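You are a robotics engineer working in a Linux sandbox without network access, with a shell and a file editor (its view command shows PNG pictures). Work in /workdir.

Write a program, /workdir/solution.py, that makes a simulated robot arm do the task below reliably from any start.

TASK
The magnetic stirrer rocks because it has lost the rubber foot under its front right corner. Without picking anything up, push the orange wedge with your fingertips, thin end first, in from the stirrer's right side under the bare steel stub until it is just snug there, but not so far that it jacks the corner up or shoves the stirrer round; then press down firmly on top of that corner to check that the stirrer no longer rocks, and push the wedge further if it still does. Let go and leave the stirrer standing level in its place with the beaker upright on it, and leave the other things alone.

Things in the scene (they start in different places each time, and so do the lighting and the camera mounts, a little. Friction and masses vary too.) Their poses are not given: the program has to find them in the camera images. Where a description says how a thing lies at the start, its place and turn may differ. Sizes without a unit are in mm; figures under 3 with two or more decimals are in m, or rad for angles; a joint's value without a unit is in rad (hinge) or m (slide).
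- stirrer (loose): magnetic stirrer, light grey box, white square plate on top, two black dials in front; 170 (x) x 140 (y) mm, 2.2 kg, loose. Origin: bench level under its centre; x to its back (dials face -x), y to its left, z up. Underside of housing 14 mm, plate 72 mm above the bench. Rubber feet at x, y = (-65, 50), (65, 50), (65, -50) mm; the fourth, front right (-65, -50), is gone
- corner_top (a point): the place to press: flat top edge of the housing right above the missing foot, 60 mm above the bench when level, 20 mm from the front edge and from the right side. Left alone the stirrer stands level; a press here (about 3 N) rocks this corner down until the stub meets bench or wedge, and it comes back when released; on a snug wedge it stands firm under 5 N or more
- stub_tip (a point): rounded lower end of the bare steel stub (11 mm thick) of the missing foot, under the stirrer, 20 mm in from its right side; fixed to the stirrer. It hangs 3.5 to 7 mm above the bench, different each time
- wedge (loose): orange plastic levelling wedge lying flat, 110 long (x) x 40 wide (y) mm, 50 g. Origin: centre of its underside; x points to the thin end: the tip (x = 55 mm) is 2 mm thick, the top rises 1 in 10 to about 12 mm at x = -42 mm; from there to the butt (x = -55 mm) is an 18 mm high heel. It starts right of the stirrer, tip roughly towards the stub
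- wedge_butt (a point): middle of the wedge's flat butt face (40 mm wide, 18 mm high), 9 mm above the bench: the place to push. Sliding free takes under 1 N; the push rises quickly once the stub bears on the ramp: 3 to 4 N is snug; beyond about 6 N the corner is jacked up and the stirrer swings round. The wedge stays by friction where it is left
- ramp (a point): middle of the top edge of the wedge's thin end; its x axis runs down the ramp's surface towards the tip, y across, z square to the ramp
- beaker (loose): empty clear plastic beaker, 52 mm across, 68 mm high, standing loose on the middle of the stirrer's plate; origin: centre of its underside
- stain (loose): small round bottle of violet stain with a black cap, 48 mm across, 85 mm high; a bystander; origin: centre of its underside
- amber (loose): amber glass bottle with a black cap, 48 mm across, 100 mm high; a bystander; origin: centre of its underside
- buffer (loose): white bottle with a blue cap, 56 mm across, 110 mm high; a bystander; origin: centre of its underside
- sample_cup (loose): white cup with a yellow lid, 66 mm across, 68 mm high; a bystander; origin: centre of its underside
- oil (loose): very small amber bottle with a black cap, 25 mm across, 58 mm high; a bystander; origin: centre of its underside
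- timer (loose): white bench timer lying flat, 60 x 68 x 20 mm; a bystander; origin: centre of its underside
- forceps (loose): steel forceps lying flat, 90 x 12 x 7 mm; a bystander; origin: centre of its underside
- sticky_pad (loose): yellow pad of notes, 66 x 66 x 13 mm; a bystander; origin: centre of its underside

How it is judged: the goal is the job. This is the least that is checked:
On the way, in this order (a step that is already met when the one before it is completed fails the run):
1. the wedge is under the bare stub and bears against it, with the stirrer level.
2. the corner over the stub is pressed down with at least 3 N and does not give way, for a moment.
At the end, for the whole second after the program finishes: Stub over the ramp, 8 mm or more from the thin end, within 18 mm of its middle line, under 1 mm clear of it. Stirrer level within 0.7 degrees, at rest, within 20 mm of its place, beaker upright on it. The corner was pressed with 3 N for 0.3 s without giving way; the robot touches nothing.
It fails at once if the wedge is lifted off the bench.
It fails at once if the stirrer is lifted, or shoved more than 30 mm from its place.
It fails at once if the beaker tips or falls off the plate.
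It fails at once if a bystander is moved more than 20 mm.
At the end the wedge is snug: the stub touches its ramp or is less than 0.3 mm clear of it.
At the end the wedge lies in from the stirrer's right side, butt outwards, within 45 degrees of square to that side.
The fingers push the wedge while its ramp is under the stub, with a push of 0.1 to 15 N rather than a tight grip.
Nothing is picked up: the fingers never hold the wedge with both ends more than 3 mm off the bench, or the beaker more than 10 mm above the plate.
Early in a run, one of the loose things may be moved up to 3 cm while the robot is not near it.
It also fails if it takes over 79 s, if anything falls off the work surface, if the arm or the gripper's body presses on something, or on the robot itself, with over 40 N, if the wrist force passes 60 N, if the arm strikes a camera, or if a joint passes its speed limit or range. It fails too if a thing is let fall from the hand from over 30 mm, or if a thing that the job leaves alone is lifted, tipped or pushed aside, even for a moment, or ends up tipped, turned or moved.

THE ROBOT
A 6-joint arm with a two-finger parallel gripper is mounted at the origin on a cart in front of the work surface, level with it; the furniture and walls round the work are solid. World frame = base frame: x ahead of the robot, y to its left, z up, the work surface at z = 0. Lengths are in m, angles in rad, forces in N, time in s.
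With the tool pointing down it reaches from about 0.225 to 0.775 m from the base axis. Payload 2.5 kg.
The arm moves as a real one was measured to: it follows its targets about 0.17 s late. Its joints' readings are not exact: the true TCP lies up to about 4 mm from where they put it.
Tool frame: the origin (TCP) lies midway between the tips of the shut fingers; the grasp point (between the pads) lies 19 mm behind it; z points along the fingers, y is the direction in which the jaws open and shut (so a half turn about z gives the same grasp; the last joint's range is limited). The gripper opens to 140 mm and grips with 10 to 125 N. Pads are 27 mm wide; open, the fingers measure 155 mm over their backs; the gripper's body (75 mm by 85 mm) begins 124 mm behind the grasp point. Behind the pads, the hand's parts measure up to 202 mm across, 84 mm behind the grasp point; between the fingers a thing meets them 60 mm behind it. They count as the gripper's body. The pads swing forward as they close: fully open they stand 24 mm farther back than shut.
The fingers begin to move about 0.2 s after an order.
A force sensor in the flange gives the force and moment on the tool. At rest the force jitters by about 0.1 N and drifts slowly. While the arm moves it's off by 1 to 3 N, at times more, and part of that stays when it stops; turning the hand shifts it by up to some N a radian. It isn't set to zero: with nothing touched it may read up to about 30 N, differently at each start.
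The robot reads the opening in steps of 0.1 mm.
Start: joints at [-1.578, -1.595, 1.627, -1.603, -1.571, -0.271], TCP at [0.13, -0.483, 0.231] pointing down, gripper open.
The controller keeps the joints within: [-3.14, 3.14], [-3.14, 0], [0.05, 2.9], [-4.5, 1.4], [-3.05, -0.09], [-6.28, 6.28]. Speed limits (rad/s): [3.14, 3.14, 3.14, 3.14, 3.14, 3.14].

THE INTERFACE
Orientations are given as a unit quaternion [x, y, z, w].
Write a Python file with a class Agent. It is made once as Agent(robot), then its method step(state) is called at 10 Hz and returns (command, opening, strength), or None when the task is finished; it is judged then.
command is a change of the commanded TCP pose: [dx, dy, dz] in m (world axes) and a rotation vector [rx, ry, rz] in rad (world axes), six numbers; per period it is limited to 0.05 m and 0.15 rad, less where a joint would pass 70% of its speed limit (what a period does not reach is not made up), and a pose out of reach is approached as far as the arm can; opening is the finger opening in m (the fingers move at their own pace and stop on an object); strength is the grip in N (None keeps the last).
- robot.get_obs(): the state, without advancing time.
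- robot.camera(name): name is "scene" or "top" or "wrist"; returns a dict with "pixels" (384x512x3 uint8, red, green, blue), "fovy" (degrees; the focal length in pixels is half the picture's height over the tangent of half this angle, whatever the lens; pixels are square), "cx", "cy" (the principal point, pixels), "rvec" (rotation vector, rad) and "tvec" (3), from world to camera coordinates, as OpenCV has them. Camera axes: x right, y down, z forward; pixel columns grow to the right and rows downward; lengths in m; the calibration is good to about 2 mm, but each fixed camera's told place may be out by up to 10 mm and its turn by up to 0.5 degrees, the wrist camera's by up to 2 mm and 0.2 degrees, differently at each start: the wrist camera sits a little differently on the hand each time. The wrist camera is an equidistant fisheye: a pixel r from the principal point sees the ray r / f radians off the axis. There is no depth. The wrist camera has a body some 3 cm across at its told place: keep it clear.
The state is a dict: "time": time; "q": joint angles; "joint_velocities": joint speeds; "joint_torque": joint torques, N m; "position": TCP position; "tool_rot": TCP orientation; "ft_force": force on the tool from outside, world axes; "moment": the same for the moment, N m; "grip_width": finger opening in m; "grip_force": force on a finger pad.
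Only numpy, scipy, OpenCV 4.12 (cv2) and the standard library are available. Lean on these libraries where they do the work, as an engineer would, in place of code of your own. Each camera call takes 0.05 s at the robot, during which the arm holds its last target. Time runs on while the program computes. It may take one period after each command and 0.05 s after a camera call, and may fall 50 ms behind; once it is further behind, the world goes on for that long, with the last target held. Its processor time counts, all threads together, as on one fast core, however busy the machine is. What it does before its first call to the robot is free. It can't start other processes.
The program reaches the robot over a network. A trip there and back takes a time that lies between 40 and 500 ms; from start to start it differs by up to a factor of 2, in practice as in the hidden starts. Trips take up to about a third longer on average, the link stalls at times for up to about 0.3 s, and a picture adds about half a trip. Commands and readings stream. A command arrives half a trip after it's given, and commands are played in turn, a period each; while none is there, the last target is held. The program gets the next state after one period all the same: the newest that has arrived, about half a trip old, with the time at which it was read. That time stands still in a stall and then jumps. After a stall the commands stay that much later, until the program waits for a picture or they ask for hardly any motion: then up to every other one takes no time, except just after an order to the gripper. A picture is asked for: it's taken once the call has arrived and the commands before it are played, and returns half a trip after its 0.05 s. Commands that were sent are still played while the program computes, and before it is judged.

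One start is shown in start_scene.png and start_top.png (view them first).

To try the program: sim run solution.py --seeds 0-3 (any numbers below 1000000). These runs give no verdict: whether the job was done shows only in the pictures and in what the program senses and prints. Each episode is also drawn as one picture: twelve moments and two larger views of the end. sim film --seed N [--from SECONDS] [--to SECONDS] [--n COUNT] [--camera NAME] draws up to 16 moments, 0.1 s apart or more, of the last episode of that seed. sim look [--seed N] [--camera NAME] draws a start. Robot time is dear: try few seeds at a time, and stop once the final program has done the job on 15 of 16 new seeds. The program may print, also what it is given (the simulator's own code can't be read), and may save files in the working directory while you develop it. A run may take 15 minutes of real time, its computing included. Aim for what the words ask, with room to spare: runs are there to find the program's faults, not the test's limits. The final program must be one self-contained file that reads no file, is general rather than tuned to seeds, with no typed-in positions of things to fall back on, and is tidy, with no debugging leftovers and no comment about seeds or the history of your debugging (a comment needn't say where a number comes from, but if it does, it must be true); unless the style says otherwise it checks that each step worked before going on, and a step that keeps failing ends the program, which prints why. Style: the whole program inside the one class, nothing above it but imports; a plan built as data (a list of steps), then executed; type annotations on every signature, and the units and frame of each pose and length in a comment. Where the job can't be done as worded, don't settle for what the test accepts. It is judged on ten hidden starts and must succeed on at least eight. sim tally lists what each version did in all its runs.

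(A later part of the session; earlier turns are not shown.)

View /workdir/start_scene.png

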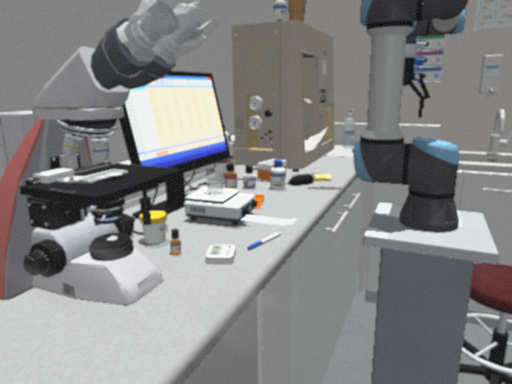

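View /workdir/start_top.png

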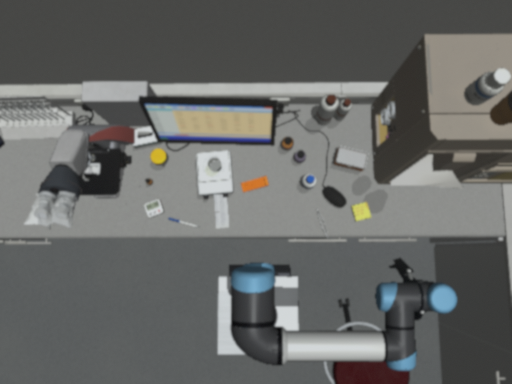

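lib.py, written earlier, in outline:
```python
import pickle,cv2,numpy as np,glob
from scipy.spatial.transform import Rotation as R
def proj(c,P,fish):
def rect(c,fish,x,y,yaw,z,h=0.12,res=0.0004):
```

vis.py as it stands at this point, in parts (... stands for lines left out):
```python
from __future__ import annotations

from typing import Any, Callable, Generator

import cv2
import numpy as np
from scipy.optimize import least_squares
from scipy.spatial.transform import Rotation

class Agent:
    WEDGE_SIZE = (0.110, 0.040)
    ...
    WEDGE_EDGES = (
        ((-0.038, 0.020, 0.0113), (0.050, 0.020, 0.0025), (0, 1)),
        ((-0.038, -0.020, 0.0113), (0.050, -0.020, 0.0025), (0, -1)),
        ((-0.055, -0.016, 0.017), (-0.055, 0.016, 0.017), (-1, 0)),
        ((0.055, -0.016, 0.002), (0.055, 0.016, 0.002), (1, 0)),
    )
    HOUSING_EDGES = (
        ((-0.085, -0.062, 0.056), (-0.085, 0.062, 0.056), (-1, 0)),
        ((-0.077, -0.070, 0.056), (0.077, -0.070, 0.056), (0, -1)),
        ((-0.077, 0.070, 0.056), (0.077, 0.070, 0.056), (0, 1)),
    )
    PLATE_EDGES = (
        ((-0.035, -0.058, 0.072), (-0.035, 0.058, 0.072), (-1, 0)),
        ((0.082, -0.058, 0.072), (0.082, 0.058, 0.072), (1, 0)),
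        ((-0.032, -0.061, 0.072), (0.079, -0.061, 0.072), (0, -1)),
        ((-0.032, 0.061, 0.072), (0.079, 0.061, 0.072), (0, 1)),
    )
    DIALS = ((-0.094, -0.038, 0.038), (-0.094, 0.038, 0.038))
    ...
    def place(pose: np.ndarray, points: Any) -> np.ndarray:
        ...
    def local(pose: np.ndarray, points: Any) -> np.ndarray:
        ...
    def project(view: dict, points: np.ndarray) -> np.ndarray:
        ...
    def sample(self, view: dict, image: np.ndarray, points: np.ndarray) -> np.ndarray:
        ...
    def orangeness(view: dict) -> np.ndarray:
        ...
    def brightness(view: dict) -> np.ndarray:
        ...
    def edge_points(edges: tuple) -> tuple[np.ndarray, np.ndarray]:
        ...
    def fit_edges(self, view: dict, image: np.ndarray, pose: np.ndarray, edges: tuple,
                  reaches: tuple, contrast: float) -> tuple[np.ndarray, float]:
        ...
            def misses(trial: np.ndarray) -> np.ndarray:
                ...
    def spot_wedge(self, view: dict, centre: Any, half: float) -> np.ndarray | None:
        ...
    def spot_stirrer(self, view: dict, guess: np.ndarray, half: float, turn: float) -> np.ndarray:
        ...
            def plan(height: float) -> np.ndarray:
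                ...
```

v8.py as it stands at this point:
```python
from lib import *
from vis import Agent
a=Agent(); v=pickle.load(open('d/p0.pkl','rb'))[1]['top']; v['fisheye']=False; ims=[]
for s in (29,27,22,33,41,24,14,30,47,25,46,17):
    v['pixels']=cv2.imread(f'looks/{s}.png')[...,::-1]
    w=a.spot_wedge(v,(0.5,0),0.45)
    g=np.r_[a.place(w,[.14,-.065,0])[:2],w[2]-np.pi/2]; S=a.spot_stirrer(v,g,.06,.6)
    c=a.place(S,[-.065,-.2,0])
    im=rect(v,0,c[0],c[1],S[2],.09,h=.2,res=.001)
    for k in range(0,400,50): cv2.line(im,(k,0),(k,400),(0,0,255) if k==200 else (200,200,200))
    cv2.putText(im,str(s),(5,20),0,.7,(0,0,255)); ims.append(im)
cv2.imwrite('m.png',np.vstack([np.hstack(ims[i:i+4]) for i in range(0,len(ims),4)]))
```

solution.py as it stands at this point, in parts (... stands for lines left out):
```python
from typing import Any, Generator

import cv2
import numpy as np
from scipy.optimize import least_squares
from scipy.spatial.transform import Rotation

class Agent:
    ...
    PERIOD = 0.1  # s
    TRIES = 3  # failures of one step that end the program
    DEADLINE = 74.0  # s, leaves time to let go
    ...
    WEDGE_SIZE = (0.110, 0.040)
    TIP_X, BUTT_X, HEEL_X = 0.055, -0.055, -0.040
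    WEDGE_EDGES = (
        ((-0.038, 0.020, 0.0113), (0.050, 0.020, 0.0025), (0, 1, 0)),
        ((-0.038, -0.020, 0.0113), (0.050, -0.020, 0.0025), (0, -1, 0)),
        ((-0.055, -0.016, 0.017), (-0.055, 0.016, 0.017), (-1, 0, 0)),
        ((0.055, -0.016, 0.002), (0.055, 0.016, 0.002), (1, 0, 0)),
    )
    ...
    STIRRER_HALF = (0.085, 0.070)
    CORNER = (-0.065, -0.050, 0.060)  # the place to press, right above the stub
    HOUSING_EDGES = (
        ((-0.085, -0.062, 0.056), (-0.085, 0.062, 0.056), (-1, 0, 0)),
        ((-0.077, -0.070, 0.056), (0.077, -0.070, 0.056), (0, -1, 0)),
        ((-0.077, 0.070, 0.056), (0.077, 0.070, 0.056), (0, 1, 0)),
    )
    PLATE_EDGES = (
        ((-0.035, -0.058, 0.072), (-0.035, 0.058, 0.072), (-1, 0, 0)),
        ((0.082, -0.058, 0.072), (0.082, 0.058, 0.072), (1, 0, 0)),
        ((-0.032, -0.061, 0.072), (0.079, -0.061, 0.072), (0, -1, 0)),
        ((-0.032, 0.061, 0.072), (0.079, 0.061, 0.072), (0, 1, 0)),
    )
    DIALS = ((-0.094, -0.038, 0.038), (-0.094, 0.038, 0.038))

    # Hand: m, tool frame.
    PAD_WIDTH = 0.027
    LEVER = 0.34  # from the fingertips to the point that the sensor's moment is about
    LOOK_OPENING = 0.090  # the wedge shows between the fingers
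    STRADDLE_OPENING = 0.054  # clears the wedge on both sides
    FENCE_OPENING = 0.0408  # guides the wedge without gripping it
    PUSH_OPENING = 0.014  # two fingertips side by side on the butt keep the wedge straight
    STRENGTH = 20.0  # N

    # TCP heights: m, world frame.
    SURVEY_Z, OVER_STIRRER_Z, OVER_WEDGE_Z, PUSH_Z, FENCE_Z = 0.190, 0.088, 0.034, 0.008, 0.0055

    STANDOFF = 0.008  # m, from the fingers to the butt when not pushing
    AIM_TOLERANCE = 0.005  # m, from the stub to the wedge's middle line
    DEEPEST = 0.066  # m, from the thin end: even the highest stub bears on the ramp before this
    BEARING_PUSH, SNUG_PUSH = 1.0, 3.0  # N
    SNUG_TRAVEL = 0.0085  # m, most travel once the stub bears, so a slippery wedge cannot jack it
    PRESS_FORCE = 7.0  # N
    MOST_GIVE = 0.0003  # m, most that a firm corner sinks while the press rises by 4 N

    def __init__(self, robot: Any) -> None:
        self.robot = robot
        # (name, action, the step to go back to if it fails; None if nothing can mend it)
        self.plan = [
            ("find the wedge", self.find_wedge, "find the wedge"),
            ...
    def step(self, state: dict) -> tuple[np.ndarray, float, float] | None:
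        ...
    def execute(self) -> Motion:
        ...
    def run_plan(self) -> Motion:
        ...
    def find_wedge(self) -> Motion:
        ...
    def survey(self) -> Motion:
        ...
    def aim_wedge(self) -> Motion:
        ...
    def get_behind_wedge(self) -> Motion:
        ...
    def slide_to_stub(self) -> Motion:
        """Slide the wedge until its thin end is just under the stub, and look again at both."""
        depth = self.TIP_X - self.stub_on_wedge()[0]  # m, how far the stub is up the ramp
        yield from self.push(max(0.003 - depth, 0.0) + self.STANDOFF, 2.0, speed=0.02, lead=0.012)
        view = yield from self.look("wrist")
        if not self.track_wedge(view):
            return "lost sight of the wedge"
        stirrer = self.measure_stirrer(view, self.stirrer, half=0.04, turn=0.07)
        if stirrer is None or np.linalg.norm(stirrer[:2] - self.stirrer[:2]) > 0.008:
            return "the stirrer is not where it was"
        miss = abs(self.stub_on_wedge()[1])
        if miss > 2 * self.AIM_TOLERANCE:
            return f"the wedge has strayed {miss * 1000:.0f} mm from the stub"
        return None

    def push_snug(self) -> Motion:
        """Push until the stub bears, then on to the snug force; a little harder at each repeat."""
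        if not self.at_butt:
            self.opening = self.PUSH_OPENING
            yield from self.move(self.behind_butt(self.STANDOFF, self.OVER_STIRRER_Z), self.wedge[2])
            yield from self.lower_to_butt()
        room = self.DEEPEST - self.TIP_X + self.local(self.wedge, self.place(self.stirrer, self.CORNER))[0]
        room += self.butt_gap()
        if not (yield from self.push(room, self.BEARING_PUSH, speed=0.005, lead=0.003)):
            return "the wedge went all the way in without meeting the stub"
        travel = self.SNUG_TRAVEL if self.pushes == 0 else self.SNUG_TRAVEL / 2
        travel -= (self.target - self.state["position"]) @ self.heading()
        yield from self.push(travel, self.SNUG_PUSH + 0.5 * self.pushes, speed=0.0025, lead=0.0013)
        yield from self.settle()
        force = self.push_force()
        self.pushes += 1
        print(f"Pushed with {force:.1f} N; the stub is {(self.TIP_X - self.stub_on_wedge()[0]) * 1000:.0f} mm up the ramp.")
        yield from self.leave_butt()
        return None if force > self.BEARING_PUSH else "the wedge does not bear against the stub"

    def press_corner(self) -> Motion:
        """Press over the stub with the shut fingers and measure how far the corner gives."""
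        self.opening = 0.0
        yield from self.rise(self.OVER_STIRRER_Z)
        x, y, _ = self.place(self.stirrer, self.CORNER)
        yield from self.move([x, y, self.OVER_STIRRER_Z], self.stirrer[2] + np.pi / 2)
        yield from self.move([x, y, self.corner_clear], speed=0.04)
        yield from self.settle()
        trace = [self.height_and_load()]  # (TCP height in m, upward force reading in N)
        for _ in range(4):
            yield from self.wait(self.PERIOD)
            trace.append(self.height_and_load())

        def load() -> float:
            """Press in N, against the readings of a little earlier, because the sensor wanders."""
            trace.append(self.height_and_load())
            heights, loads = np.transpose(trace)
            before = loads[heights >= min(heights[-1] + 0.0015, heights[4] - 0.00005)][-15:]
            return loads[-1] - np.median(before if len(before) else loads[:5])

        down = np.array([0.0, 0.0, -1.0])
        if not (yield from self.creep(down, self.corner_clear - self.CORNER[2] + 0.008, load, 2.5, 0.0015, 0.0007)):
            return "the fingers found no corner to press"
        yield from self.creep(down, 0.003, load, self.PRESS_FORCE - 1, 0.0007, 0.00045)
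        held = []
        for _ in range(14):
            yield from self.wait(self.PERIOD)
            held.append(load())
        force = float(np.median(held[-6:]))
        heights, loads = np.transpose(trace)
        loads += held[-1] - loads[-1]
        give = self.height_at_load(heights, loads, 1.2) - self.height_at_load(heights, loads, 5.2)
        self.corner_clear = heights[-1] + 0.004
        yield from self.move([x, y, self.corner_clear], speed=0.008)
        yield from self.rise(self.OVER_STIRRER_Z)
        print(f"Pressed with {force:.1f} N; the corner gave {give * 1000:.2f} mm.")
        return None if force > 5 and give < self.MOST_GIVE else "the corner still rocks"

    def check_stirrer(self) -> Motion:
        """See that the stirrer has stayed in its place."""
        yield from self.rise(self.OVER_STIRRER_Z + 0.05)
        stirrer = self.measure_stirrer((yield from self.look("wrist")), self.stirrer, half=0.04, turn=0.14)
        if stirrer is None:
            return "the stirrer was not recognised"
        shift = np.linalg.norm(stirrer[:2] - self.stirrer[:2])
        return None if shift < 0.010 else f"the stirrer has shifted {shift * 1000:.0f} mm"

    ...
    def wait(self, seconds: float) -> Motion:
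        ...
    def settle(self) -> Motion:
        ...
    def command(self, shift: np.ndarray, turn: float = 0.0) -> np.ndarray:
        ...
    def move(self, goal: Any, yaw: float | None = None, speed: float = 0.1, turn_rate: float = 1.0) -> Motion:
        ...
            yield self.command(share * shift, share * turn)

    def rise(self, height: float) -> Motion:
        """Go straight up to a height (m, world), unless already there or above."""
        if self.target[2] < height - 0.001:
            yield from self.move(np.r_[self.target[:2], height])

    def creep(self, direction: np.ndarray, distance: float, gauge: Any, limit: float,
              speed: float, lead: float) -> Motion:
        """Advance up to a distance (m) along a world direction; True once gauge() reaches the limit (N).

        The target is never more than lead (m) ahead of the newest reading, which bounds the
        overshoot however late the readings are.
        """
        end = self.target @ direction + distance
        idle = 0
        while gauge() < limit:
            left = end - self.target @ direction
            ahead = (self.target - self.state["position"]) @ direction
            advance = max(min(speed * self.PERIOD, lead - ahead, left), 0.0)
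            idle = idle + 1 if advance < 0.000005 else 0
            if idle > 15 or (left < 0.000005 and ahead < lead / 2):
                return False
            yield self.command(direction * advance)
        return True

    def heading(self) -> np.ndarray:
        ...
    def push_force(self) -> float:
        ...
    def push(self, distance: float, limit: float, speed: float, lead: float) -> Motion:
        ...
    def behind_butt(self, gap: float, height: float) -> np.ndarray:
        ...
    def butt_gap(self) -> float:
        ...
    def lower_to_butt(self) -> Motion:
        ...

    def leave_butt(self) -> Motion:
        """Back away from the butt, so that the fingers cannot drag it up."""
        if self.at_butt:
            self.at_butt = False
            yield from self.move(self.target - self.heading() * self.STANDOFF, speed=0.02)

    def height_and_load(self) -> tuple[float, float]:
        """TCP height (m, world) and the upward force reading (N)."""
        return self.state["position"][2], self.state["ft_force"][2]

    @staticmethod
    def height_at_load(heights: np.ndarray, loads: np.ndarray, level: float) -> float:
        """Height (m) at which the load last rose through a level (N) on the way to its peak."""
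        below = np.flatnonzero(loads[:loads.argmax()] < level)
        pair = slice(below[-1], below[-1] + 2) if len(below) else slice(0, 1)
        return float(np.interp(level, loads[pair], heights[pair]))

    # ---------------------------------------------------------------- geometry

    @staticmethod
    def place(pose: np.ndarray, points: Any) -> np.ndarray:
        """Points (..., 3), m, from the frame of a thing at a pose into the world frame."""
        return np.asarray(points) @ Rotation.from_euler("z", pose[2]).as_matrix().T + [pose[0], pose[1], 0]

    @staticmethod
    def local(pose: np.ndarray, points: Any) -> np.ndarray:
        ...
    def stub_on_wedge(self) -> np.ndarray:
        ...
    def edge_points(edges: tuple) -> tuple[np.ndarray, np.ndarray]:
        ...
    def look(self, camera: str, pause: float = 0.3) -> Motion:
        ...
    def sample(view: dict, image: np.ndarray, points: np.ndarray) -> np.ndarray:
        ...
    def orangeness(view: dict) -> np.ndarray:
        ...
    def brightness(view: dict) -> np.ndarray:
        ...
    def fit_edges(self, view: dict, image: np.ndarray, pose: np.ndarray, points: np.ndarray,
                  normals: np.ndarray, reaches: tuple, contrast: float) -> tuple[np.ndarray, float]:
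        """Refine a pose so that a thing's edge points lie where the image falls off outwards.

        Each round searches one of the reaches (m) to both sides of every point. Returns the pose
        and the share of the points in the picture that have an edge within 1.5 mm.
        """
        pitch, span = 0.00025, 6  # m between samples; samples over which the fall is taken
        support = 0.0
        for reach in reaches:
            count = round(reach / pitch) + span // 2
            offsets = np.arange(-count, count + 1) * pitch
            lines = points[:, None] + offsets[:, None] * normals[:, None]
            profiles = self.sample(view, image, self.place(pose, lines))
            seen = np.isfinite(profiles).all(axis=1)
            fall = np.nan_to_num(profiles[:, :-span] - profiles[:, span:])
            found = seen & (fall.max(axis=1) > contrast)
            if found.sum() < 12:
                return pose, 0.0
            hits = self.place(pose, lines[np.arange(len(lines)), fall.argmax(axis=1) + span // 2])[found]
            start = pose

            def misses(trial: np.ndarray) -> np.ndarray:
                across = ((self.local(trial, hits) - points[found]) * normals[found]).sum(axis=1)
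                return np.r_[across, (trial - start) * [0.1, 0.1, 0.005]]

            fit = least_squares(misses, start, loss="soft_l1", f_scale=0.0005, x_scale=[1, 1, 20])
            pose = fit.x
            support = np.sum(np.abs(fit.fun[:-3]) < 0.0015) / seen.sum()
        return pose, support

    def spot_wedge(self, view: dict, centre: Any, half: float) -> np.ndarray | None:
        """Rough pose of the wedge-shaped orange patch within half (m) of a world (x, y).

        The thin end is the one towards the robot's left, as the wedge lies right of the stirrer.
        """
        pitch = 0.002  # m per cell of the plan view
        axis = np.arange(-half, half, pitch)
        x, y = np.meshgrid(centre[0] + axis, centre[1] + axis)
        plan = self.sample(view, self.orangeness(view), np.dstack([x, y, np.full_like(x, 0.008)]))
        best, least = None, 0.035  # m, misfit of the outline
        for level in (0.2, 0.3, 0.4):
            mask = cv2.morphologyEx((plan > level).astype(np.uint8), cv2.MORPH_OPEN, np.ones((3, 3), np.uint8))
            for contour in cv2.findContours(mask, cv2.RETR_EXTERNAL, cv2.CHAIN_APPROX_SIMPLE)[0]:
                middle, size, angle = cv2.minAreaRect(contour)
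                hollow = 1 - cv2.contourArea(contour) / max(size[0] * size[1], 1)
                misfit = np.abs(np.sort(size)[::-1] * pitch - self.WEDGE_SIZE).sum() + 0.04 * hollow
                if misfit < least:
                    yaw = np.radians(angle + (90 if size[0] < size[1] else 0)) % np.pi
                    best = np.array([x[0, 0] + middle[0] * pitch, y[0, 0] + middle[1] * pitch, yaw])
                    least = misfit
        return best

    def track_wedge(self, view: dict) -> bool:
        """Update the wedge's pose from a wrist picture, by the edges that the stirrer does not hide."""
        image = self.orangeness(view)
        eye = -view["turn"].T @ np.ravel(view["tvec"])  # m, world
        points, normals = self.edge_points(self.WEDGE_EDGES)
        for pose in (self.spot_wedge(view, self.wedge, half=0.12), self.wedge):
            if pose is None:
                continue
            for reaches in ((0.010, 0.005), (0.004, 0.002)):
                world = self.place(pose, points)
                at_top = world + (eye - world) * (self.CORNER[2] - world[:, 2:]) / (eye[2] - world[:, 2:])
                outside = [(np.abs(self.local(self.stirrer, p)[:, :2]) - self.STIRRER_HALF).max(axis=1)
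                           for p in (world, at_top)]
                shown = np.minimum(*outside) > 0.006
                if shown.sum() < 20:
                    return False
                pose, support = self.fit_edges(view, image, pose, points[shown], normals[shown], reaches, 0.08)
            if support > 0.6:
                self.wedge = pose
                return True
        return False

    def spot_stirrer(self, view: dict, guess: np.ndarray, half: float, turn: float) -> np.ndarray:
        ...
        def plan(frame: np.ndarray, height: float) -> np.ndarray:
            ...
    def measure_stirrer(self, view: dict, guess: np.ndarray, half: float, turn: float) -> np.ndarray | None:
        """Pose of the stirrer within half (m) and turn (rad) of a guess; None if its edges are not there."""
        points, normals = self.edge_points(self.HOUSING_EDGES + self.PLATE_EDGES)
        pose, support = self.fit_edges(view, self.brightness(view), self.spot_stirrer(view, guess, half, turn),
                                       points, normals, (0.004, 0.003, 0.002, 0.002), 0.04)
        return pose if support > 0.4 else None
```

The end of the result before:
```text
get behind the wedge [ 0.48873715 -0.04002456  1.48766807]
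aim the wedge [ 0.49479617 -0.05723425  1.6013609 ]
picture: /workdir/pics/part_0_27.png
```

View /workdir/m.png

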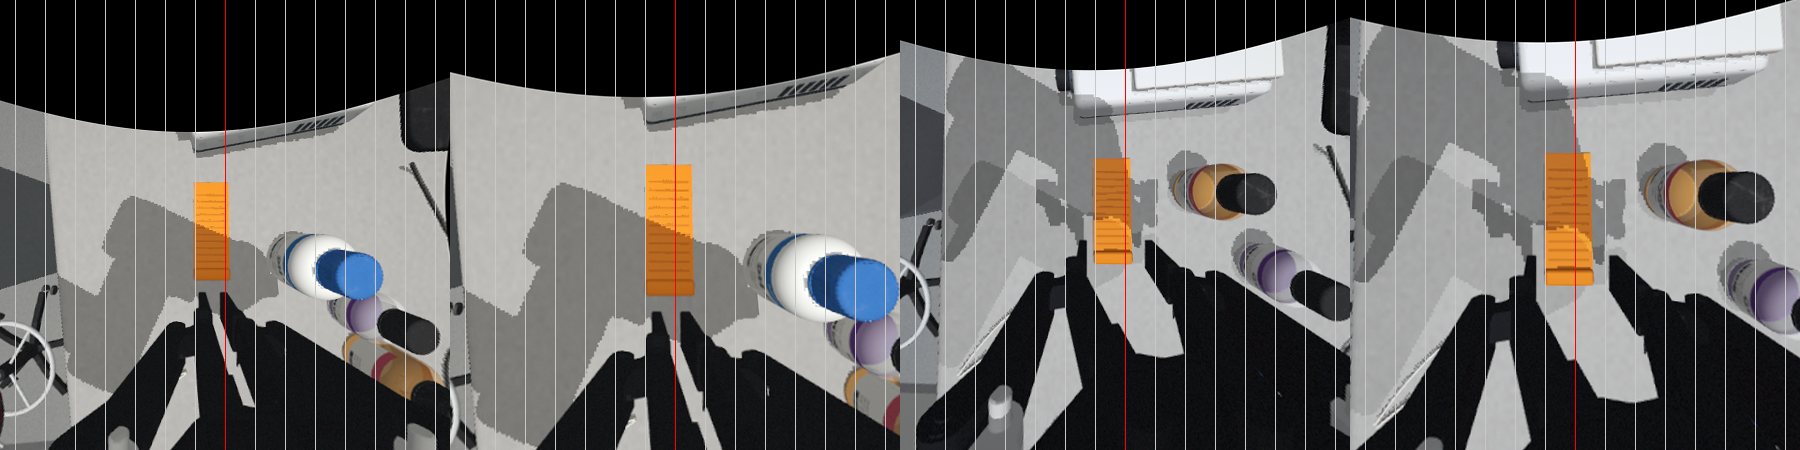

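```bash
cd /workdir; cat > ed.py <<'E'
s=open('solution.py').read()
def rep(a,b):
    global s
    assert s.count(a)==1,a
    s=s.replace(a,b)
rep("from typing import Any, Generator","from typing import Any, Callable, Generator")
rep("STRADDLE_OPENING = 0.054","STRADDLE_OPENING = 0.052")
rep("""        room = self.DEEPEST - self.TIP_X + self.local(self.wedge, self.place(self.stirrer, self.CORNER))[0]
        room += self.butt_gap()
""","""        room = self.DEEPEST - self.stub_depth() + self.butt_gap()  # m along the heading
""")
rep("""        travel -= (self.target - self.state["position"]) @ self.heading()
""","""        travel -= (self.target - self.state["position"]) @ self.heading()  # m already commanded
""")
rep("{(self.TIP_X - self.stub_on_wedge()[0]) * 1000:.0f}","{self.stub_depth() * 1000:.0f}")
rep("""        depth = self.TIP_X - self.stub_on_wedge()[0]  # m, how far the stub is up the ramp
        yield from self.push(max(0.003 - depth, 0.0) + self.STANDOFF, 2.0, speed=0.02, lead=0.012)
""","""        distance = max(0.002 - self.stub_depth(), 0.0) + self.butt_gap()  # m along the heading
        yield from self.push(distance, limit=2.0, speed=0.02, lead=0.012)
""")
rep("""    @staticmethod
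    def edge_points""","""    def stub_depth(self) -> float:
        \"\"\"How far the stub is up the ramp from the thin end, m along the wedge.\"\"\"
        return float(self.TIP_X - self.stub_on_wedge()[0])

    @staticmethod
    def edge_points""")
rep("gauge: Any","gauge: Callable[[], float]")
a=s.index('    def press_corner'); b=s.index('    def check_stirrer')
s=s[:a]+'''    def press_corner(self) -> Motion:
        """Press over the stub with the shut fingers and measure how far the corner gives."""
        self.opening = 0.0
        yield from self.rise(self.OVER_STIRRER_Z)
        x, y, _ = self.place(self.stirrer, self.CORNER)  # m, world
        yield from self.move([x, y, self.OVER_STIRRER_Z], self.stirrer[2] + self.PRESS_YAW)
        yield from self.move([x, y, self.corner_clear], speed=0.04)
        yield from self.settle()
        heights, readings = [], []  # TCP height (m, world) and upward force reading (N)

        def load() -> float:
            """Record the state; return the press (N) against the latest readings from higher up."""
            heights.append(self.state["position"][2])
            readings.append(self.state["ft_force"][2])
            untouched = np.array(heights) >= min(heights[-1] + 0.0015, heights[0] - 0.0001)
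            return readings[-1] - np.median(np.array(readings)[untouched][-15:])

        for _ in range(5):
            load()
            yield from self.wait(self.PERIOD)
        down = np.array([0.0, 0.0, -1.0])
        reach = self.corner_clear - self.CORNER[2] + 0.008  # m, to well below where the corner should be
        if not (yield from self.creep(down, reach, load, limit=2.5, speed=0.0015, lead=0.0007)):
            return "the fingers found no corner to press"
        yield from self.creep(down, 0.003, load, limit=self.PRESS_FORCE, speed=0.0007, lead=0.00045)
        held = []
        for _ in range(14):
            yield from self.wait(self.PERIOD)
            held.append(load())
        force = float(np.median(held[-6:]))
        loads = np.array(readings) - readings[-1] + held[-1]
        give = self.height_at_load(heights, loads, 1.2) - self.height_at_load(heights, loads, 5.2)
        self.corner_clear = heights[-1] + 0.004
        yield from self.move([x, y, self.corner_clear], speed=0.008)
        yield from self.rise(self.OVER_STIRRER_Z)
        print(f"Pressed with {force:.1f} N; the corner gave {give * 1000:.2f} mm.")
        return None if force > 5 and give < self.MOST_GIVE else "the corner still rocks"

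'''+s[b:]
rep("    PRESS_FORCE = 7.0  # N\n","    PRESS_FORCE = 6.0  # N, the least; the late readings add a few more\n    PRESS_YAW = 0.7  # rad, stirrer frame: the hand's narrow side faces the beaker\n")
a=s.index('    def height_and_load'); b=s.index('    @staticmethod\n    def height_at_load')
s=s[:a]+s[b:]
rep("def height_at_load(heights: np.ndarray,","def height_at_load(heights: list[float],")
rep("""        and the share of the points in the picture that have an edge within 1.5 mm.
""","""        and its support: the share of the points in the picture that have an edge within 1.5 mm,
        for the lengthwise or the crosswise edges, whichever is less.
""")
rep("""        support = 0.0
        for reach in reaches:""","""        for reach in reaches:""")
rep("""            support = np.sum(np.abs(fit.fun[:-3]) < 0.0015) / seen.sum()
        return pose, support
""","""        agrees = found.copy()
        agrees[found] = np.abs(fit.fun[:-3]) < 0.0015
        groups = (seen & (normals[:, axis] != 0) for axis in (0, 1))
        return pose, min(agrees[group].sum() / max(group.sum(), 1) for group in groups)
""")
rep("""        The thin end is the one towards the robot's left, as the wedge lies right of the stirrer.
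""","""        The thin end is the one towards the robot's left, as the wedge lies right of the stirrer.
        It may be hidden, so the pose is measured from the butt.
""")
rep("""                misfit = np.abs(np.sort(size)[::-1] * pitch - self.WEDGE_SIZE).sum() + 0.04 * hollow
                if misfit < least:
                    yaw = np.radians(angle + (90 if size[0] < size[1] else 0)) % np.pi
                    best = np.array([x[0, 0] + middle[0] * pitch, y[0, 0] + middle[1] * pitch, yaw])
                    least = misfit
""","""                short, narrow = self.WEDGE_SIZE - np.sort(size)[::-1] * pitch  # m, missing from the patch
                misfit = max(0.4 * short, -short) + abs(narrow) + 0.03 * hollow
                if misfit < least:
                    yaw = np.radians(angle + (90 if size[0] < size[1] else 0)) % np.pi
                    patch = np.array([x[0, 0] + middle[0] * pitch, y[0, 0] + middle[1] * pitch, yaw])
                    best, least = np.r_[self.place(patch, [short / 2, 0, 0])[:2], yaw], misfit
""")
rep("""                world = self.place(pose, points)
""","""                # A point is hidden if its sight line is inside the housing's outline at its foot or top.
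                world = self.place(pose, points)
""")
rep("""                if shown.sum() < 20:
                    return False
                pose, support = self.fit_edges(view, image, pose, points[shown], normals[shown], reaches, 0.08)
            if support > 0.6:
""","""                pose, support = self.fit_edges(view, image, pose, points[shown], normals[shown], reaches, 0.08)
            if support > 0.4:
""")
rep("""        pitch, span = 0.00025, 6  # m between samples; samples over which the fall is taken
""","""        if len(points) == 0:
            return pose, 0.0
        pitch, span = 0.00025, 6  # m between samples; samples over which the fall is taken
""")
rep("return pose if support > 0.4 else None","return pose if support > 0.35 else None")
open('solution.py','w').write(s)
E
python3 ed.py; cat > v12.py <<'E'
from lib import *
from solution import Agent
np.set_printoptions(precision=1,suppress=True)
class A(Agent):
    def fit_edges(s,*k):
        r=super().fit_edges(*k); s.sup=r[1]; return r
a=A.__new__(A); rng=np.random.default_rng(0)
for f in sorted(glob.glob('d/r_*')):
    log,pics=pickle.load(open(f,'rb')); S=pics[-1][3]; o=f[4:-4]
    if len(pics)<3: continue
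    o+=' top %s'%((a.spot_wedge(pics[0][1],(.4,0),.45)-pics[2][2])*[1e3,1e3,57])
    for t,v,w,_ in pics[1:]:
        a.stirrer=S
        if not t.startswith('check'):
            a.wedge=w; ok=a.track_wedge(v); w1=a.wedge; o+=' |%s W%d %.2f'%(t[:3],ok,a.sup)
            if t.startswith('slide'): o+=' d%.1f'%(a.stub_depth()*1e3)
            ang=rng.uniform(0,6.3); a.wedge=w+[.03*np.cos(ang),.03*np.sin(ang),.1]; ok=a.track_wedge(v); e=np.abs((a.wedge-w1)*[1e3,1e3,57]).max()
            if not ok or e>1: o+=' MOVED%d %.1f'%(ok,e)
        if t.startswith(('sur','sli','che')):
            ang=rng.uniform(0,6.3); s2=a.measure_stirrer(v,S+[.03*np.cos(ang),.03*np.sin(ang),0],.04,.07); o+=' S %.2f %.1f'%(a.sup,-1 if s2 is None else np.linalg.norm((s2-S)[:2])*1e3)
    print(o)
v=pickle.load(open('d/p0.pkl','rb'))[1]['top']; v['fisheye']=False; v['turn']=R.from_rotvec(v['rvec']).as_matrix()
W=[]
for s in range(10,50):
    v['pixels']=cv2.imread(f'looks/{s}.png')[...,::-1]; W.append(a.spot_wedge(v,(.4,0),.45))
print(np.min(W,0)*100,np.max(W,0)*100)
E
python3 v12.py
```

```text
15247 top [  4.7 -10.7   1.3] |sur W1 1.00 S 0.62 0.0 |aim W1 1.00 |get W1 1.00 |sli W1 1.00 d3.9 S 0.88 1.5 S 0.62 1.2
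23090 top [-0.2 -9.1  0.2] |sur W1 0.71 S 0.59 0.0 |aim W1 1.00 |get W1 1.00 |sli W1 1.00 d3.2 S 0.80 2.8 S 0.68 2.7
30067 top [ 10.4 -15.1   0. ] |sur W1 0.54 S 0.57 0.1 |get W1 0.62 |sli W1 1.00 d5.5 S 0.94 2.4 S 0.56 1.8
43523 top [-5.5 -1.6  0.7] |sur W1 1.00 S 0.53 0.0 |get W1 1.00 |sli W1 1.00 d2.3 S 0.91 1.8 S 0.61 1.8
60958 top [12.7 -0.5  0.7] |sur W1 1.00 S 0.62 0.0 |aim W1 1.00 |get W1 1.00 |sli W1 1.00 d4.3 S 0.92 1.9 S 0.56 1.4
64226 top [ -2.3 -16.7   2. ] |sur W1 1.00 S 0.76 0.0 |aim W1 1.00 |get W1 1.00 |sli W1 1.00 d3.4 S 0.77 1.5 S 0.66 0.1
76324 top [ 2.8 -9.3 -0.6] |sur W1 1.00 S 0.66 0.0 |get W1 1.00 |sli W1 1.00 d2.4 S 0.82 1.2 S 0.79 0.7
9522 top [-7.7 -7.2  0.1] |sur W1 1.00 S 0.58 0.0 |aim W1 1.00 |get W1 1.00 |sli W1 1.00 d2.7 S 0.96 2.1 S 0.66 2.3
[ 40.3 -14.5 148. ] [ 49.4  13.  191.4]
```

```bash
cd /workdir; sed -i 's/support > 0.35 else None/support > 0.3 else None/' solution.py; cat solution.py devtail.py > dev.py
cat dev.py > t1.py; cat >> t1.py <<'E'
B2=Agent
class Agent(B2):
    once=True; once2=True
    def survey(s):
        r=yield from super().survey()
        if s.once2: s.once2=False; s.stirrer=s.stirrer+[0.015,0.02,0]
        return r
    def push_snug(s):
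        if s.once:
            s.once=False; yield from s.push(.002,1,.005,.003); yield from s.leave_butt(); return None
        return (yield from super().push_snug())
E
sim run t1.py --seeds 29,27
```

```text
seed 29: ran (49.38 s, 0.66 s of it while the program computed)
  peaks (forces smoothed over 0.04 s; joint_speed as a share of its limit): {'wrist_N': 10.83, 'joint_speed': 0.37}
  printed:
      [0.0-0.0] find the wedge stub_on_wedge [-47.4 546.3] w [ 0.4832 -0.0417  1.4995] S [0. 0. 0.]
      [0.0-3.6] survey stub_on_wedge [125.1  -8.4] w [ 0.4888 -0.0398  1.4879] S [0.5669 0.1407 0.1047]
      [3.6-10.0] aim the wedge stub_on_wedge [126.3   0. ] w [ 0.4912 -0.0411  1.441 ] S [0.5669 0.1407 0.1047]
      [10.0-13.4] get behind the wedge stub_on_wedge [126.3  -1.1] w [ 0.4907 -0.041   1.4461] S [0.5669 0.1407 0.1047]
      [13.4-17.8] slide the wedge up to the stub stub_on_wedge [54.3 -1. ] w [0.4997 0.0304 1.445 ] S [0.5669 0.1407 0.1047]
    'slide the wedge up to the stub': the stirrer is not where it was; going back to 'survey'.
      [17.8-21.7] survey stub_on_wedge [30.1 10.2] w [0.4988 0.0319 1.4377] S [0.5522 0.1196 0.1038]
      [21.7-28.6] aim the wedge stub_on_wedge [32.3 -0. ] w [0.4936 0.0308 1.5978] S [0.5522 0.1196 0.1038]
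      [28.6-31.9] get behind the wedge stub_on_wedge [31.9  4.2] w [0.4961 0.0312 1.5464] S [0.5522 0.1196 0.1038]
      [31.9-32.7] slide the wedge up to the stub stub_on_wedge [32.2  4.1] w [0.4961 0.0308 1.5473] S [0.5522 0.1196 0.1038]
      [32.7-34.3] push until snug stub_on_wedge [29.9  4.1] w [0.4961 0.0332 1.5473] S [0.5522 0.1196 0.1038]
    Pressed with 10.0 N; the corner gave 0.15 mm.
      [34.3-45.9] press the corner stub_on_wedge [29.9  4.1] w [0.4961 0.0332 1.5473] S [0.5522 0.1196 0.1038]
      [45.9-46.9] check the stirrer stub_on_wedge [29.9  4.1] w [0.4961 0.0332 1.5473] S [0.5522 0.1196 0.1038]
    Done: the wedge is snug and the corner stands firm.
    /workdir/d/r_43523.pkl
seed 27: ran (67.37 s, 0.65 s of it while the program computed)
  peaks (forces smoothed over 0.04 s; joint_speed as a share of its limit): {'wrist_N': 11.08, 'joint_speed': 0.47}
  printed:
      [0.0-0.0] find the wedge stub_on_wedge [ 47.5 562.8] w [ 0.4995 -0.0679  1.6234] S [0. 0. 0.]
      [0.0-3.7] survey stub_on_wedge [132.5   2.5] w [ 0.4948 -0.0571  1.6007] S [0.5471 0.1323 0.1152]
      [3.7-3.7] aim the wedge stub_on_wedge [132.5   2.5] w [ 0.4948 -0.0571  1.6007] S [0.5471 0.1323 0.1152]
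      [3.7-9.1] get behind the wedge stub_on_wedge [133.5   2.6] w [ 0.4953 -0.0581  1.6036] S [0.5471 0.1323 0.1152]
      [9.1-13.9] slide the wedge up to the stub stub_on_wedge [52.1  2.4] w [0.4925 0.0232 1.6057] S [0.5471 0.1323 0.1152]
    'slide the wedge up to the stub': the stirrer is not where it was; going back to 'survey'.
      [13.9-17.8] survey stub_on_wedge [31.4 19.3] w [0.4919 0.0257 1.6053] S [0.5313 0.1125 0.0976]
      [17.8-24.9] aim the wedge stub_on_wedge [35.9 -0. ] w [0.4819 0.0221 1.8671] S [0.5313 0.1125 0.0976]
      [24.9-28.1] get behind the wedge stub_on_wedge [36.1  1.3] w [0.4831 0.0222 1.8632] S [0.5313 0.1125 0.0976]
      [28.1-28.9] slide the wedge up to the stub stub_on_wedge [35.3  1.2] w [0.4828 0.023  1.8651] S [0.5313 0.1125 0.0976]
      [28.9-30.2] push until snug stub_on_wedge [34.1  1.2] w [0.4825 0.0241 1.8651] S [0.5313 0.1125 0.0976]
    Pressed with 7.1 N; the corner gave 0.52 mm.
      [30.2-42.3] press the corner stub_on_wedge [34.1  1.2] w [0.4825 0.0241 1.8651] S [0.5313 0.1125 0.0976]
    'press the corner': the corner still rocks; going back to 'push until snug'.
    Pushed with 3.3 N; the stub is 45 mm up the ramp.
      [42.3-55.1] push until snug stub_on_wedge [10.5  1.2] w [0.4756 0.0468 1.8651] S [0.5313 0.1125 0.0976]
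    Pressed with 9.7 N; the corner gave 0.13 mm.
      [55.1-64.1] press the corner stub_on_wedge [10.5  1.2] w [0.4756 0.0468 1.8651] S [0.5313 0.1125 0.0976]
      [64.1-65.1] check the stirrer stub_on_wedge [10.5  1.2] w [0.4756 0.0468 1.8651] S [0.5313 0.1125 0.0976]
    Done: the wedge is snug and the corner stands firm.
    /workdir/d/r_15247.pkl
seed 27 drawn, picture: /workdir/pics/film_14_27.png
seed 29 drawn, picture: /workdir/pics/film_14_29.png
2 run
```

```bash
cd /workdir; sed -n 1,330p solution.py; awk 'length>120' solution.py
```

```text
from typing import Any, Callable, Generator

import cv2
import numpy as np
from scipy.optimize import least_squares
from scipy.spatial.transform import Rotation


class Agent:
    """Pushes the wedge under the stirrer's bare stub until snug, then presses the corner to test it.

    Units everywhere: m, rad, N, s. A "pose" is (x, y, yaw) on the bench in the world frame.
    The hand always points down; its yaw is the world heading of the tool's x axis, which is the
    direction in which it pushes and the side on which the wrist camera sits.
    """

    # A motion yields one command per period; a step of the plan returns None, or why it failed.
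    Motion = Generator[np.ndarray, None, Any]

    PERIOD = 0.1  # s
    TRIES = 3  # failures of one step that end the program
    DEADLINE = 74.0  # s, leaves time to let go

    # Wedge: m, wedge frame. An edge is (start, end, outward normal).
    WEDGE_SIZE = (0.110, 0.040)
    TIP_X, BUTT_X, HEEL_X = 0.055, -0.055, -0.040
    WEDGE_EDGES = (
        ((-0.038, 0.020, 0.0113), (0.050, 0.020, 0.0025), (0, 1, 0)),
        ((-0.038, -0.020, 0.0113), (0.050, -0.020, 0.0025), (0, -1, 0)),
        ((-0.055, -0.016, 0.017), (-0.055, 0.016, 0.017), (-1, 0, 0)),
        ((0.055, -0.016, 0.002), (0.055, 0.016, 0.002), (1, 0, 0)),
    )

    # Stirrer: m, stirrer frame.
    STIRRER_HALF = (0.085, 0.070)
    CORNER = (-0.065, -0.050, 0.060)  # the place to press, right above the stub
    HOUSING_EDGES = (
        ((-0.085, -0.062, 0.056), (-0.085, 0.062, 0.056), (-1, 0, 0)),
        ((-0.077, -0.070, 0.056), (0.077, -0.070, 0.056), (0, -1, 0)),
        ((-0.077, 0.070, 0.056), (0.077, 0.070, 0.056), (0, 1, 0)),
    )
    PLATE_EDGES = (
        ((-0.035, -0.058, 0.072), (-0.035, 0.058, 0.072), (-1, 0, 0)),
        ((0.082, -0.058, 0.072), (0.082, 0.058, 0.072), (1, 0, 0)),
        ((-0.032, -0.061, 0.072), (0.079, -0.061, 0.072), (0, -1, 0)),
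        ((-0.032, 0.061, 0.072), (0.079, 0.061, 0.072), (0, 1, 0)),
    )
    DIALS = ((-0.094, -0.038, 0.038), (-0.094, 0.038, 0.038))

    # Hand: m, tool frame.
    PAD_WIDTH = 0.027
    LEVER = 0.34  # from the fingertips to the point that the sensor's moment is about
    LOOK_OPENING = 0.090  # the wedge shows between the fingers
    STRADDLE_OPENING = 0.052  # clears the wedge on both sides
    FENCE_OPENING = 0.0408  # guides the wedge without gripping it
    PUSH_OPENING = 0.014  # two fingertips side by side on the butt keep the wedge straight
    STRENGTH = 20.0  # N

    # TCP heights: m, world frame.
    SURVEY_Z, OVER_STIRRER_Z, OVER_WEDGE_Z, PUSH_Z, FENCE_Z = 0.190, 0.088, 0.034, 0.008, 0.0055

    STANDOFF = 0.008  # m, from the fingers to the butt when not pushing
    AIM_TOLERANCE = 0.005  # m, from the stub to the wedge's middle line
    DEEPEST = 0.066  # m, from the thin end: even the highest stub bears on the ramp before this
    BEARING_PUSH, SNUG_PUSH = 1.0, 3.0  # N
    SNUG_TRAVEL = 0.0085  # m, most travel once the stub bears, so a slippery wedge cannot jack it
    PRESS_FORCE = 6.0  # N, the least; the late readings add a few more
    PRESS_YAW = 0.7  # rad, stirrer frame: the hand's narrow side faces the beaker
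    MOST_GIVE = 0.0003  # m, most that a firm corner sinks while the press rises by 4 N

    def __init__(self, robot: Any) -> None:
        self.robot = robot
        # (name, action, the step to go back to if it fails; None if nothing can mend it)
        self.plan = [
            ("find the wedge", self.find_wedge, "find the wedge"),
            ("survey", self.survey, "survey"),
            ("aim the wedge", self.aim_wedge, "survey"),
            ("get behind the wedge", self.get_behind_wedge, "aim the wedge"),
            ("slide the wedge up to the stub", self.slide_to_stub, "survey"),
            ("push until snug", self.push_snug, None),
            ("press the corner", self.press_corner, "push until snug"),
            ("check the stirrer", self.check_stirrer, None),
        ]
        self.state = robot.get_obs()
        self.target = np.array(self.state["position"], float)  # commanded TCP position, m, world
        tool_x = Rotation.from_quat(self.state["tool_rot"]).apply([1, 0, 0])
        self.yaw = float(np.arctan2(tool_x[1], tool_x[0]))  # commanded yaw, rad, world
        self.opening = self.LOOK_OPENING  # m
        self.wedge = np.zeros(3)  # pose, set by find_wedge
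        self.stirrer = np.zeros(3)  # pose, set by survey
        self.free_moment = np.zeros(3)  # N m, world axes, with nothing touched
        self.at_butt = False
        self.pushes = 0
        self.corner_clear = self.CORNER[2] + 0.0055  # m, world z that is surely above the corner
        self.program = self.execute()

    # ---------------------------------------------------------------- running the plan

    def step(self, state: dict) -> tuple[np.ndarray, float, float] | None:
        self.state = state
        command = next(self.program, None)
        return None if command is None else (command, self.opening, self.STRENGTH)

    def execute(self) -> Motion:
        """Run the plan until it ends or time runs out, then take the hand away."""
        for command in self.run_plan():
            yield command
            if self.state["time"] > self.DEADLINE:
                print("Stopped: out of time.")
                break
        yield from self.leave_butt()
        yield from self.rise(self.OVER_STIRRER_Z)
        yield from self.wait(0.3)

    def run_plan(self) -> Motion:
        names = [name for name, _, _ in self.plan]
        failures = dict.fromkeys(names, 0)
        index = 0
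        while index < len(self.plan):
            name, action, fallback = self.plan[index]
            fault = yield from action()
            if fault is None:
                index += 1
                continue
            failures[name] += 1
            if fallback is None or failures[name] >= self.TRIES:
                print(f"Stopped at '{name}': {fault}.")
                return
            print(f"'{name}': {fault}; going back to '{fallback}'.")
            index = names.index(fallback)
        print("Done: the wedge is snug and the corner stands firm.")

    # ---------------------------------------------------------------- the steps

    def find_wedge(self) -> Motion:
        """Look for the wedge from above, anywhere in reach in front of the robot."""
        view = yield from self.look("top", pause=0.0)
        wedge = self.spot_wedge(view, centre=(0.4, 0.0), half=0.45)
        if wedge is None:
            return "no wedge in the top picture"
        self.wedge = wedge
        return None

    def survey(self) -> Motion:
        """Measure the wedge and the stirrer with the wrist camera, from over the thin end."""
        yield from self.leave_butt()
        yield from self.rise(self.SURVEY_Z)
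        self.opening = self.LOOK_OPENING
        yield from self.move(self.place(self.wedge, [0.050, 0, self.SURVEY_Z]), self.wedge[2], speed=0.25)
        view = yield from self.look("wrist")
        # The stirrer stands beyond the thin end, with the stub roughly on the wedge's line.
        guess = np.r_[self.place(self.wedge, [0.145, self.CORNER[0], 0])[:2], self.wedge[2] - np.pi / 2]
        stirrer = self.measure_stirrer(view, guess, half=0.08, turn=0.42)
        if stirrer is None:
            return "the stirrer was not recognised"
        self.stirrer = stirrer
        return None if self.track_wedge(view) else "the wedge was not recognised"

    def aim_wedge(self) -> Motion:
        """Point the wedge at the stub: set a fingertip to each side of its heel and turn the hand."""
        if abs(self.stub_on_wedge()[1]) <= self.AIM_TOLERANCE:
            return None
        self.opening = self.STRADDLE_OPENING
        yield from self.move(self.place(self.wedge, [self.HEEL_X, 0, self.OVER_WEDGE_Z]), self.wedge[2])
        if not self.track_wedge((yield from self.look("wrist"))):
            return "lost sight of the wedge"
        yield from self.move(self.place(self.wedge, [self.HEEL_X, 0, self.OVER_WEDGE_Z]), self.wedge[2])
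        yield from self.move(self.place(self.wedge, [self.HEEL_X, 0, self.FENCE_Z]), speed=0.04)
        yield from self.wait(0.2)
        self.opening = self.FENCE_OPENING
        yield from self.wait(0.4)
        to_stub = self.place(self.stirrer, self.CORNER) - self.target
        yaw = np.arctan2(to_stub[1], to_stub[0])
        slack = (self.FENCE_OPENING - self.WEDGE_SIZE[1]) / self.PAD_WIDTH  # rad, the wedge trails the hand
        yield from self.move(self.target, yaw + np.sign(yaw - self.yaw) * slack, turn_rate=0.25)
        yield from self.wait(0.2)
        self.opening = self.STRADDLE_OPENING
        yield from self.wait(0.4)
        yield from self.rise(self.OVER_WEDGE_Z)
        self.wedge = np.r_[self.place(np.r_[self.target[:2], yaw], [-self.HEEL_X, 0, 0])[:2], yaw]
        return None

    def get_behind_wedge(self) -> Motion:
        """Check the aim from close by, lower the fingertips behind the butt and zero the sensor."""
        self.opening = self.PUSH_OPENING
        yield from self.move(self.behind_butt(self.STANDOFF, self.OVER_WEDGE_Z), self.wedge[2])
        if not self.track_wedge((yield from self.look("wrist"))):
            return "lost sight of the wedge"
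        miss = abs(self.stub_on_wedge()[1])
        if miss > 1.5 * self.AIM_TOLERANCE:
            return f"the wedge points {miss * 1000:.0f} mm past the stub"
        yield from self.move(self.behind_butt(self.STANDOFF, self.OVER_WEDGE_Z), self.wedge[2])
        yield from self.lower_to_butt()
        return None

    def slide_to_stub(self) -> Motion:
        """Slide the wedge until its thin end is just under the stub, and look again at both."""
        distance = max(0.002 - self.stub_depth(), 0.0) + self.butt_gap()  # m along the heading
        yield from self.push(distance, limit=2.0, speed=0.02, lead=0.012)
        view = yield from self.look("wrist")
        if not self.track_wedge(view):
            return "lost sight of the wedge"
        stirrer = self.measure_stirrer(view, self.stirrer, half=0.04, turn=0.07)
        if stirrer is None or np.linalg.norm(stirrer[:2] - self.stirrer[:2]) > 0.008:
            return "the stirrer is not where it was"
        miss = abs(self.stub_on_wedge()[1])
        if miss > 2 * self.AIM_TOLERANCE:
            return f"the wedge has strayed {miss * 1000:.0f} mm from the stub"
        return None

    def push_snug(self) -> Motion:
        """Push until the stub bears, then on to the snug force; a little harder at each repeat."""
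        if not self.at_butt:
            self.opening = self.PUSH_OPENING
            yield from self.move(self.behind_butt(self.STANDOFF, self.OVER_STIRRER_Z), self.wedge[2])
            yield from self.lower_to_butt()
        room = self.DEEPEST - self.stub_depth() + self.butt_gap()  # m along the heading
        if not (yield from self.push(room, self.BEARING_PUSH, speed=0.005, lead=0.003)):
            return "the wedge went all the way in without meeting the stub"
        travel = self.SNUG_TRAVEL if self.pushes == 0 else self.SNUG_TRAVEL / 2
        travel -= (self.target - self.state["position"]) @ self.heading()  # m already commanded
        yield from self.push(travel, self.SNUG_PUSH + 0.5 * self.pushes, speed=0.0025, lead=0.0013)
        yield from self.settle()
        force = self.push_force()
        self.pushes += 1
        print(f"Pushed with {force:.1f} N; the stub is {self.stub_depth() * 1000:.0f} mm up the ramp.")
        yield from self.leave_butt()
        return None if force > self.BEARING_PUSH else "the wedge does not bear against the stub"

    def press_corner(self) -> Motion:
        """Press over the stub with the shut fingers and measure how far the corner gives."""
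        self.opening = 0.0
        yield from self.rise(self.OVER_STIRRER_Z)
        x, y, _ = self.place(self.stirrer, self.CORNER)  # m, world
        yield from self.move([x, y, self.OVER_STIRRER_Z], self.stirrer[2] + self.PRESS_YAW)
        yield from self.move([x, y, self.corner_clear], speed=0.04)
        yield from self.settle()
        heights, readings = [], []  # TCP height (m, world) and upward force reading (N)

        def load() -> float:
            """Record the state; return the press (N) against the latest readings from higher up."""
            heights.append(self.state["position"][2])
            readings.append(self.state["ft_force"][2])
            untouched = np.array(heights) >= min(heights[-1] + 0.0015, heights[0] - 0.0001)
            return readings[-1] - np.median(np.array(readings)[untouched][-15:])

        for _ in range(5):
            load()
            yield from self.wait(self.PERIOD)
        down = np.array([0.0, 0.0, -1.0])
        reach = self.corner_clear - self.CORNER[2] + 0.008  # m, to well below where the corner should be
        if not (yield from self.creep(down, reach, load, limit=2.5, speed=0.0015, lead=0.0007)):
            return "the fingers found no corner to press"
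        yield from self.creep(down, 0.003, load, limit=self.PRESS_FORCE, speed=0.0007, lead=0.00045)
        held = []
        for _ in range(14):
            yield from self.wait(self.PERIOD)
            held.append(load())
        force = float(np.median(held[-6:]))
        loads = np.array(readings) - readings[-1] + held[-1]
        give = self.height_at_load(heights, loads, 1.2) - self.height_at_load(heights, loads, 5.2)
        self.corner_clear = heights[-1] + 0.004
        yield from self.move([x, y, self.corner_clear], speed=0.008)
        yield from self.rise(self.OVER_STIRRER_Z)
        print(f"Pressed with {force:.1f} N; the corner gave {give * 1000:.2f} mm.")
        return None if force > 5 and give < self.MOST_GIVE else "the corner still rocks"

    def check_stirrer(self) -> Motion:
        """See that the stirrer has stayed in its place."""
        yield from self.rise(self.OVER_STIRRER_Z + 0.05)
        stirrer = self.measure_stirrer((yield from self.look("wrist")), self.stirrer, half=0.04, turn=0.14)
        if stirrer is None:
            return "the stirrer was not recognised"
        shift = np.linalg.norm(stirrer[:2] - self.stirrer[:2])
        return None if shift < 0.010 else f"the stirrer has shifted {shift * 1000:.0f} mm"

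    # ---------------------------------------------------------------- motion and touch

    def wait(self, seconds: float) -> Motion:
        for _ in range(round(seconds / self.PERIOD)):
            yield np.zeros(6)

    def settle(self) -> Motion:
        """Wait until the readings, which come late, show the arm at rest on its target."""
        for _ in range(20):
            before = self.state
            yield from self.wait(self.PERIOD)
            fresh = self.state["time"] > before["time"] + self.PERIOD / 2
            still = np.linalg.norm(self.state["position"] - before["position"]) < 0.00005
            if fresh and still and np.linalg.norm(self.state["position"] - self.target) < 0.001:
                return

    def command(self, shift: np.ndarray, turn: float = 0.0) -> np.ndarray:
        """Book a shift (m, world) and a turn (rad, about world z) of the target; return the command."""
        self.target = self.target + shift
        self.yaw += turn
        return np.r_[shift, 0.0, 0.0, turn]

    def move(self, goal: Any, yaw: float | None = None, speed: float = 0.1, turn_rate: float = 1.0) -> Motion:
        """Ease along a line to a TCP position (m, world) at a mean speed (m/s) and turn rate (rad/s)."""
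        shift = np.asarray(goal) - self.target
        turn = 0.0 if yaw is None else yaw - self.yaw
        periods = int(np.ceil(max(np.linalg.norm(shift) / speed, abs(turn) / turn_rate) / self.PERIOD)) + 1
        u = np.linspace(0, 1, periods + 1)
        for share in np.diff(u * u * (3 - 2 * u)):
            yield self.command(share * shift, share * turn)

    def rise(self, height: float) -> Motion:
        """Go straight up to a height (m, world), unless already there or above."""
        if self.target[2] < height - 0.001:
            yield from self.move(np.r_[self.target[:2], height])

    def creep(self, direction: np.ndarray, distance: float, gauge: Callable[[], float], limit: float,
              speed: float, lead: float) -> Motion:
        """Advance up to a distance (m) along a world direction; True once gauge() reaches the limit (N).

        The target is never more than lead (m) ahead of the newest reading, which bounds the
        overshoot however late the readings are.
        """
        end = self.target @ direction + distance
        idle = 0
        while gauge() < limit:
            left = end - self.target @ direction
            ahead = (self.target - self.state["position"]) @ direction
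            advance = max(min(speed * self.PERIOD, lead - ahead, left), 0.0)
            idle = idle + 1 if advance < 0.000005 else 0
            if idle > 15 or (left < 0.000005 and ahead < lead / 2):
                return False
            yield self.command(direction * advance)
        return True
```

```bash
cd /workdir; python3 - <<'E'
s=open('solution.py').read()
a="""            self.opening = self.PUSH_OPENING
            yield from self.move(self.behind_butt(self.STANDOFF, self.OVER_STIRRER_Z)"""
assert s.count(a)==1
s=s.replace(a,"            yield from self.rise(self.OVER_STIRRER_Z)\n"+a)
s=s.replace("""        for _ in range(5):
            load()""","""        for _ in range(5):  # readings at rest, before anything is touched
            load()""")
s=s.replace("""        give = self.height_at_load(heights, loads, 1.2) - self.height_at_load(heights, loads, 5.2)
""","""        give = self.height_at_load(heights, loads, 1.2) - self.height_at_load(heights, loads, 5.2)  # m
""")
open('solution.py','w').write(s)
E
sim run solution.py --seeds 1000-1007
```

```text
seed 1000: ran (39.95 s, 0.29 s of it while the program computed)
  peaks (forces smoothed over 0.04 s; joint_speed as a share of its limit): {'wrist_N': 11.16, 'joint_speed': 0.4}
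  printed:
    Pushed with 3.2 N; the stub is 30 mm up the ramp.
    Pressed with 10.4 N; the corner gave 0.15 mm.
    Done: the wedge is snug and the corner stands firm.
seed 1001: ran (38.72 s, 0.47 s of it while the program computed)
  peaks (forces smoothed over 0.04 s; joint_speed as a share of its limit): {'wrist_N': 11.26, 'joint_speed': 0.37}
  printed:
    Pushed with 3.3 N; the stub is 19 mm up the ramp.
    Pressed with 9.7 N; the corner gave 0.14 mm.
    Done: the wedge is snug and the corner stands firm.
seed 1002: ran (39.4 s, 0.26 s of it while the program computed)
  peaks (forces smoothed over 0.04 s; joint_speed as a share of its limit): {'wrist_N': 11.91, 'joint_speed': 0.39}
  printed:
    Pushed with 3.3 N; the stub is 30 mm up the ramp.
    Pressed with 10.5 N; the corner gave 0.15 mm.
    Done: the wedge is snug and the corner stands firm.
seed 1003: ran (44.26 s, 0.35 s of it while the program computed)
  peaks (forces smoothed over 0.04 s; joint_speed as a share of its limit): {'wrist_N': 12.28, 'joint_speed': 0.48}
  printed:
    Pushed with 3.3 N; the stub is 43 mm up the ramp.
    Pressed with 11.2 N; the corner gave 0.15 mm.
    Done: the wedge is snug and the corner stands firm.
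seed 1004: ran (45.88 s, 0.45 s of it while the program computed)
  peaks (forces smoothed over 0.04 s; joint_speed as a share of its limit): {'wrist_N': 10.73, 'joint_speed': 0.46}
  printed:
    Pushed with 3.4 N; the stub is 38 mm up the ramp.
    Pressed with 9.6 N; the corner gave 0.14 mm.
    Done: the wedge is snug and the corner stands firm.
seed 1005: ran (41.58 s, 0.38 s of it while the program computed)
  peaks (forces smoothed over 0.04 s; joint_speed as a share of its limit): {'wrist_N': 11.83, 'joint_speed': 0.46}
  printed:
    Pushed with 3.3 N; the stub is 45 mm up the ramp.
    Pressed with 10.4 N; the corner gave 0.12 mm.
    Done: the wedge is snug and the corner stands firm.
seed 1006: ran (43.22 s, 0.45 s of it while the program computed)
  peaks (forces smoothed over 0.04 s; joint_speed as a share of its limit): {'wrist_N': 11.95, 'joint_speed': 0.48}
  printed:
    Pushed with 3.5 N; the stub is 42 mm up the ramp.
    Pressed with 10.5 N; the corner gave 0.12 mm.
    Done: the wedge is snug and the corner stands firm.
seed 1007: ran (43.46 s, 0.48 s of it while the program computed)
  peaks (forces smoothed over 0.04 s; joint_speed as a share of its limit): {'wrist_N': 13.3, 'joint_speed': 0.49}
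  printed:
    Pushed with 3.3 N; the stub is 34 mm up the ramp.
    Pressed with 11.6 N; the corner gave 0.11 mm.
    Done: the wedge is snug and the corner stands firm.
seed 1000 drawn, picture: /workdir/pics/film_22_1000.png
seed 1001 drawn, picture: /workdir/pics/film_22_1001.png
seed 1002 drawn, picture: /workdir/pics/film_22_1002.png
seed 1003 drawn, picture: /workdir/pics/film_22_1003.png
seed 1004 drawn, picture: /workdir/pics/film_22_1004.png
seed 1005 drawn, picture: /workdir/pics/film_22_1005.png
seed 1006 drawn, picture: /workdir/pics/film_22_1006.png
seed 1007 drawn, picture: /workdir/pics/film_22_1007.png
8 run
```

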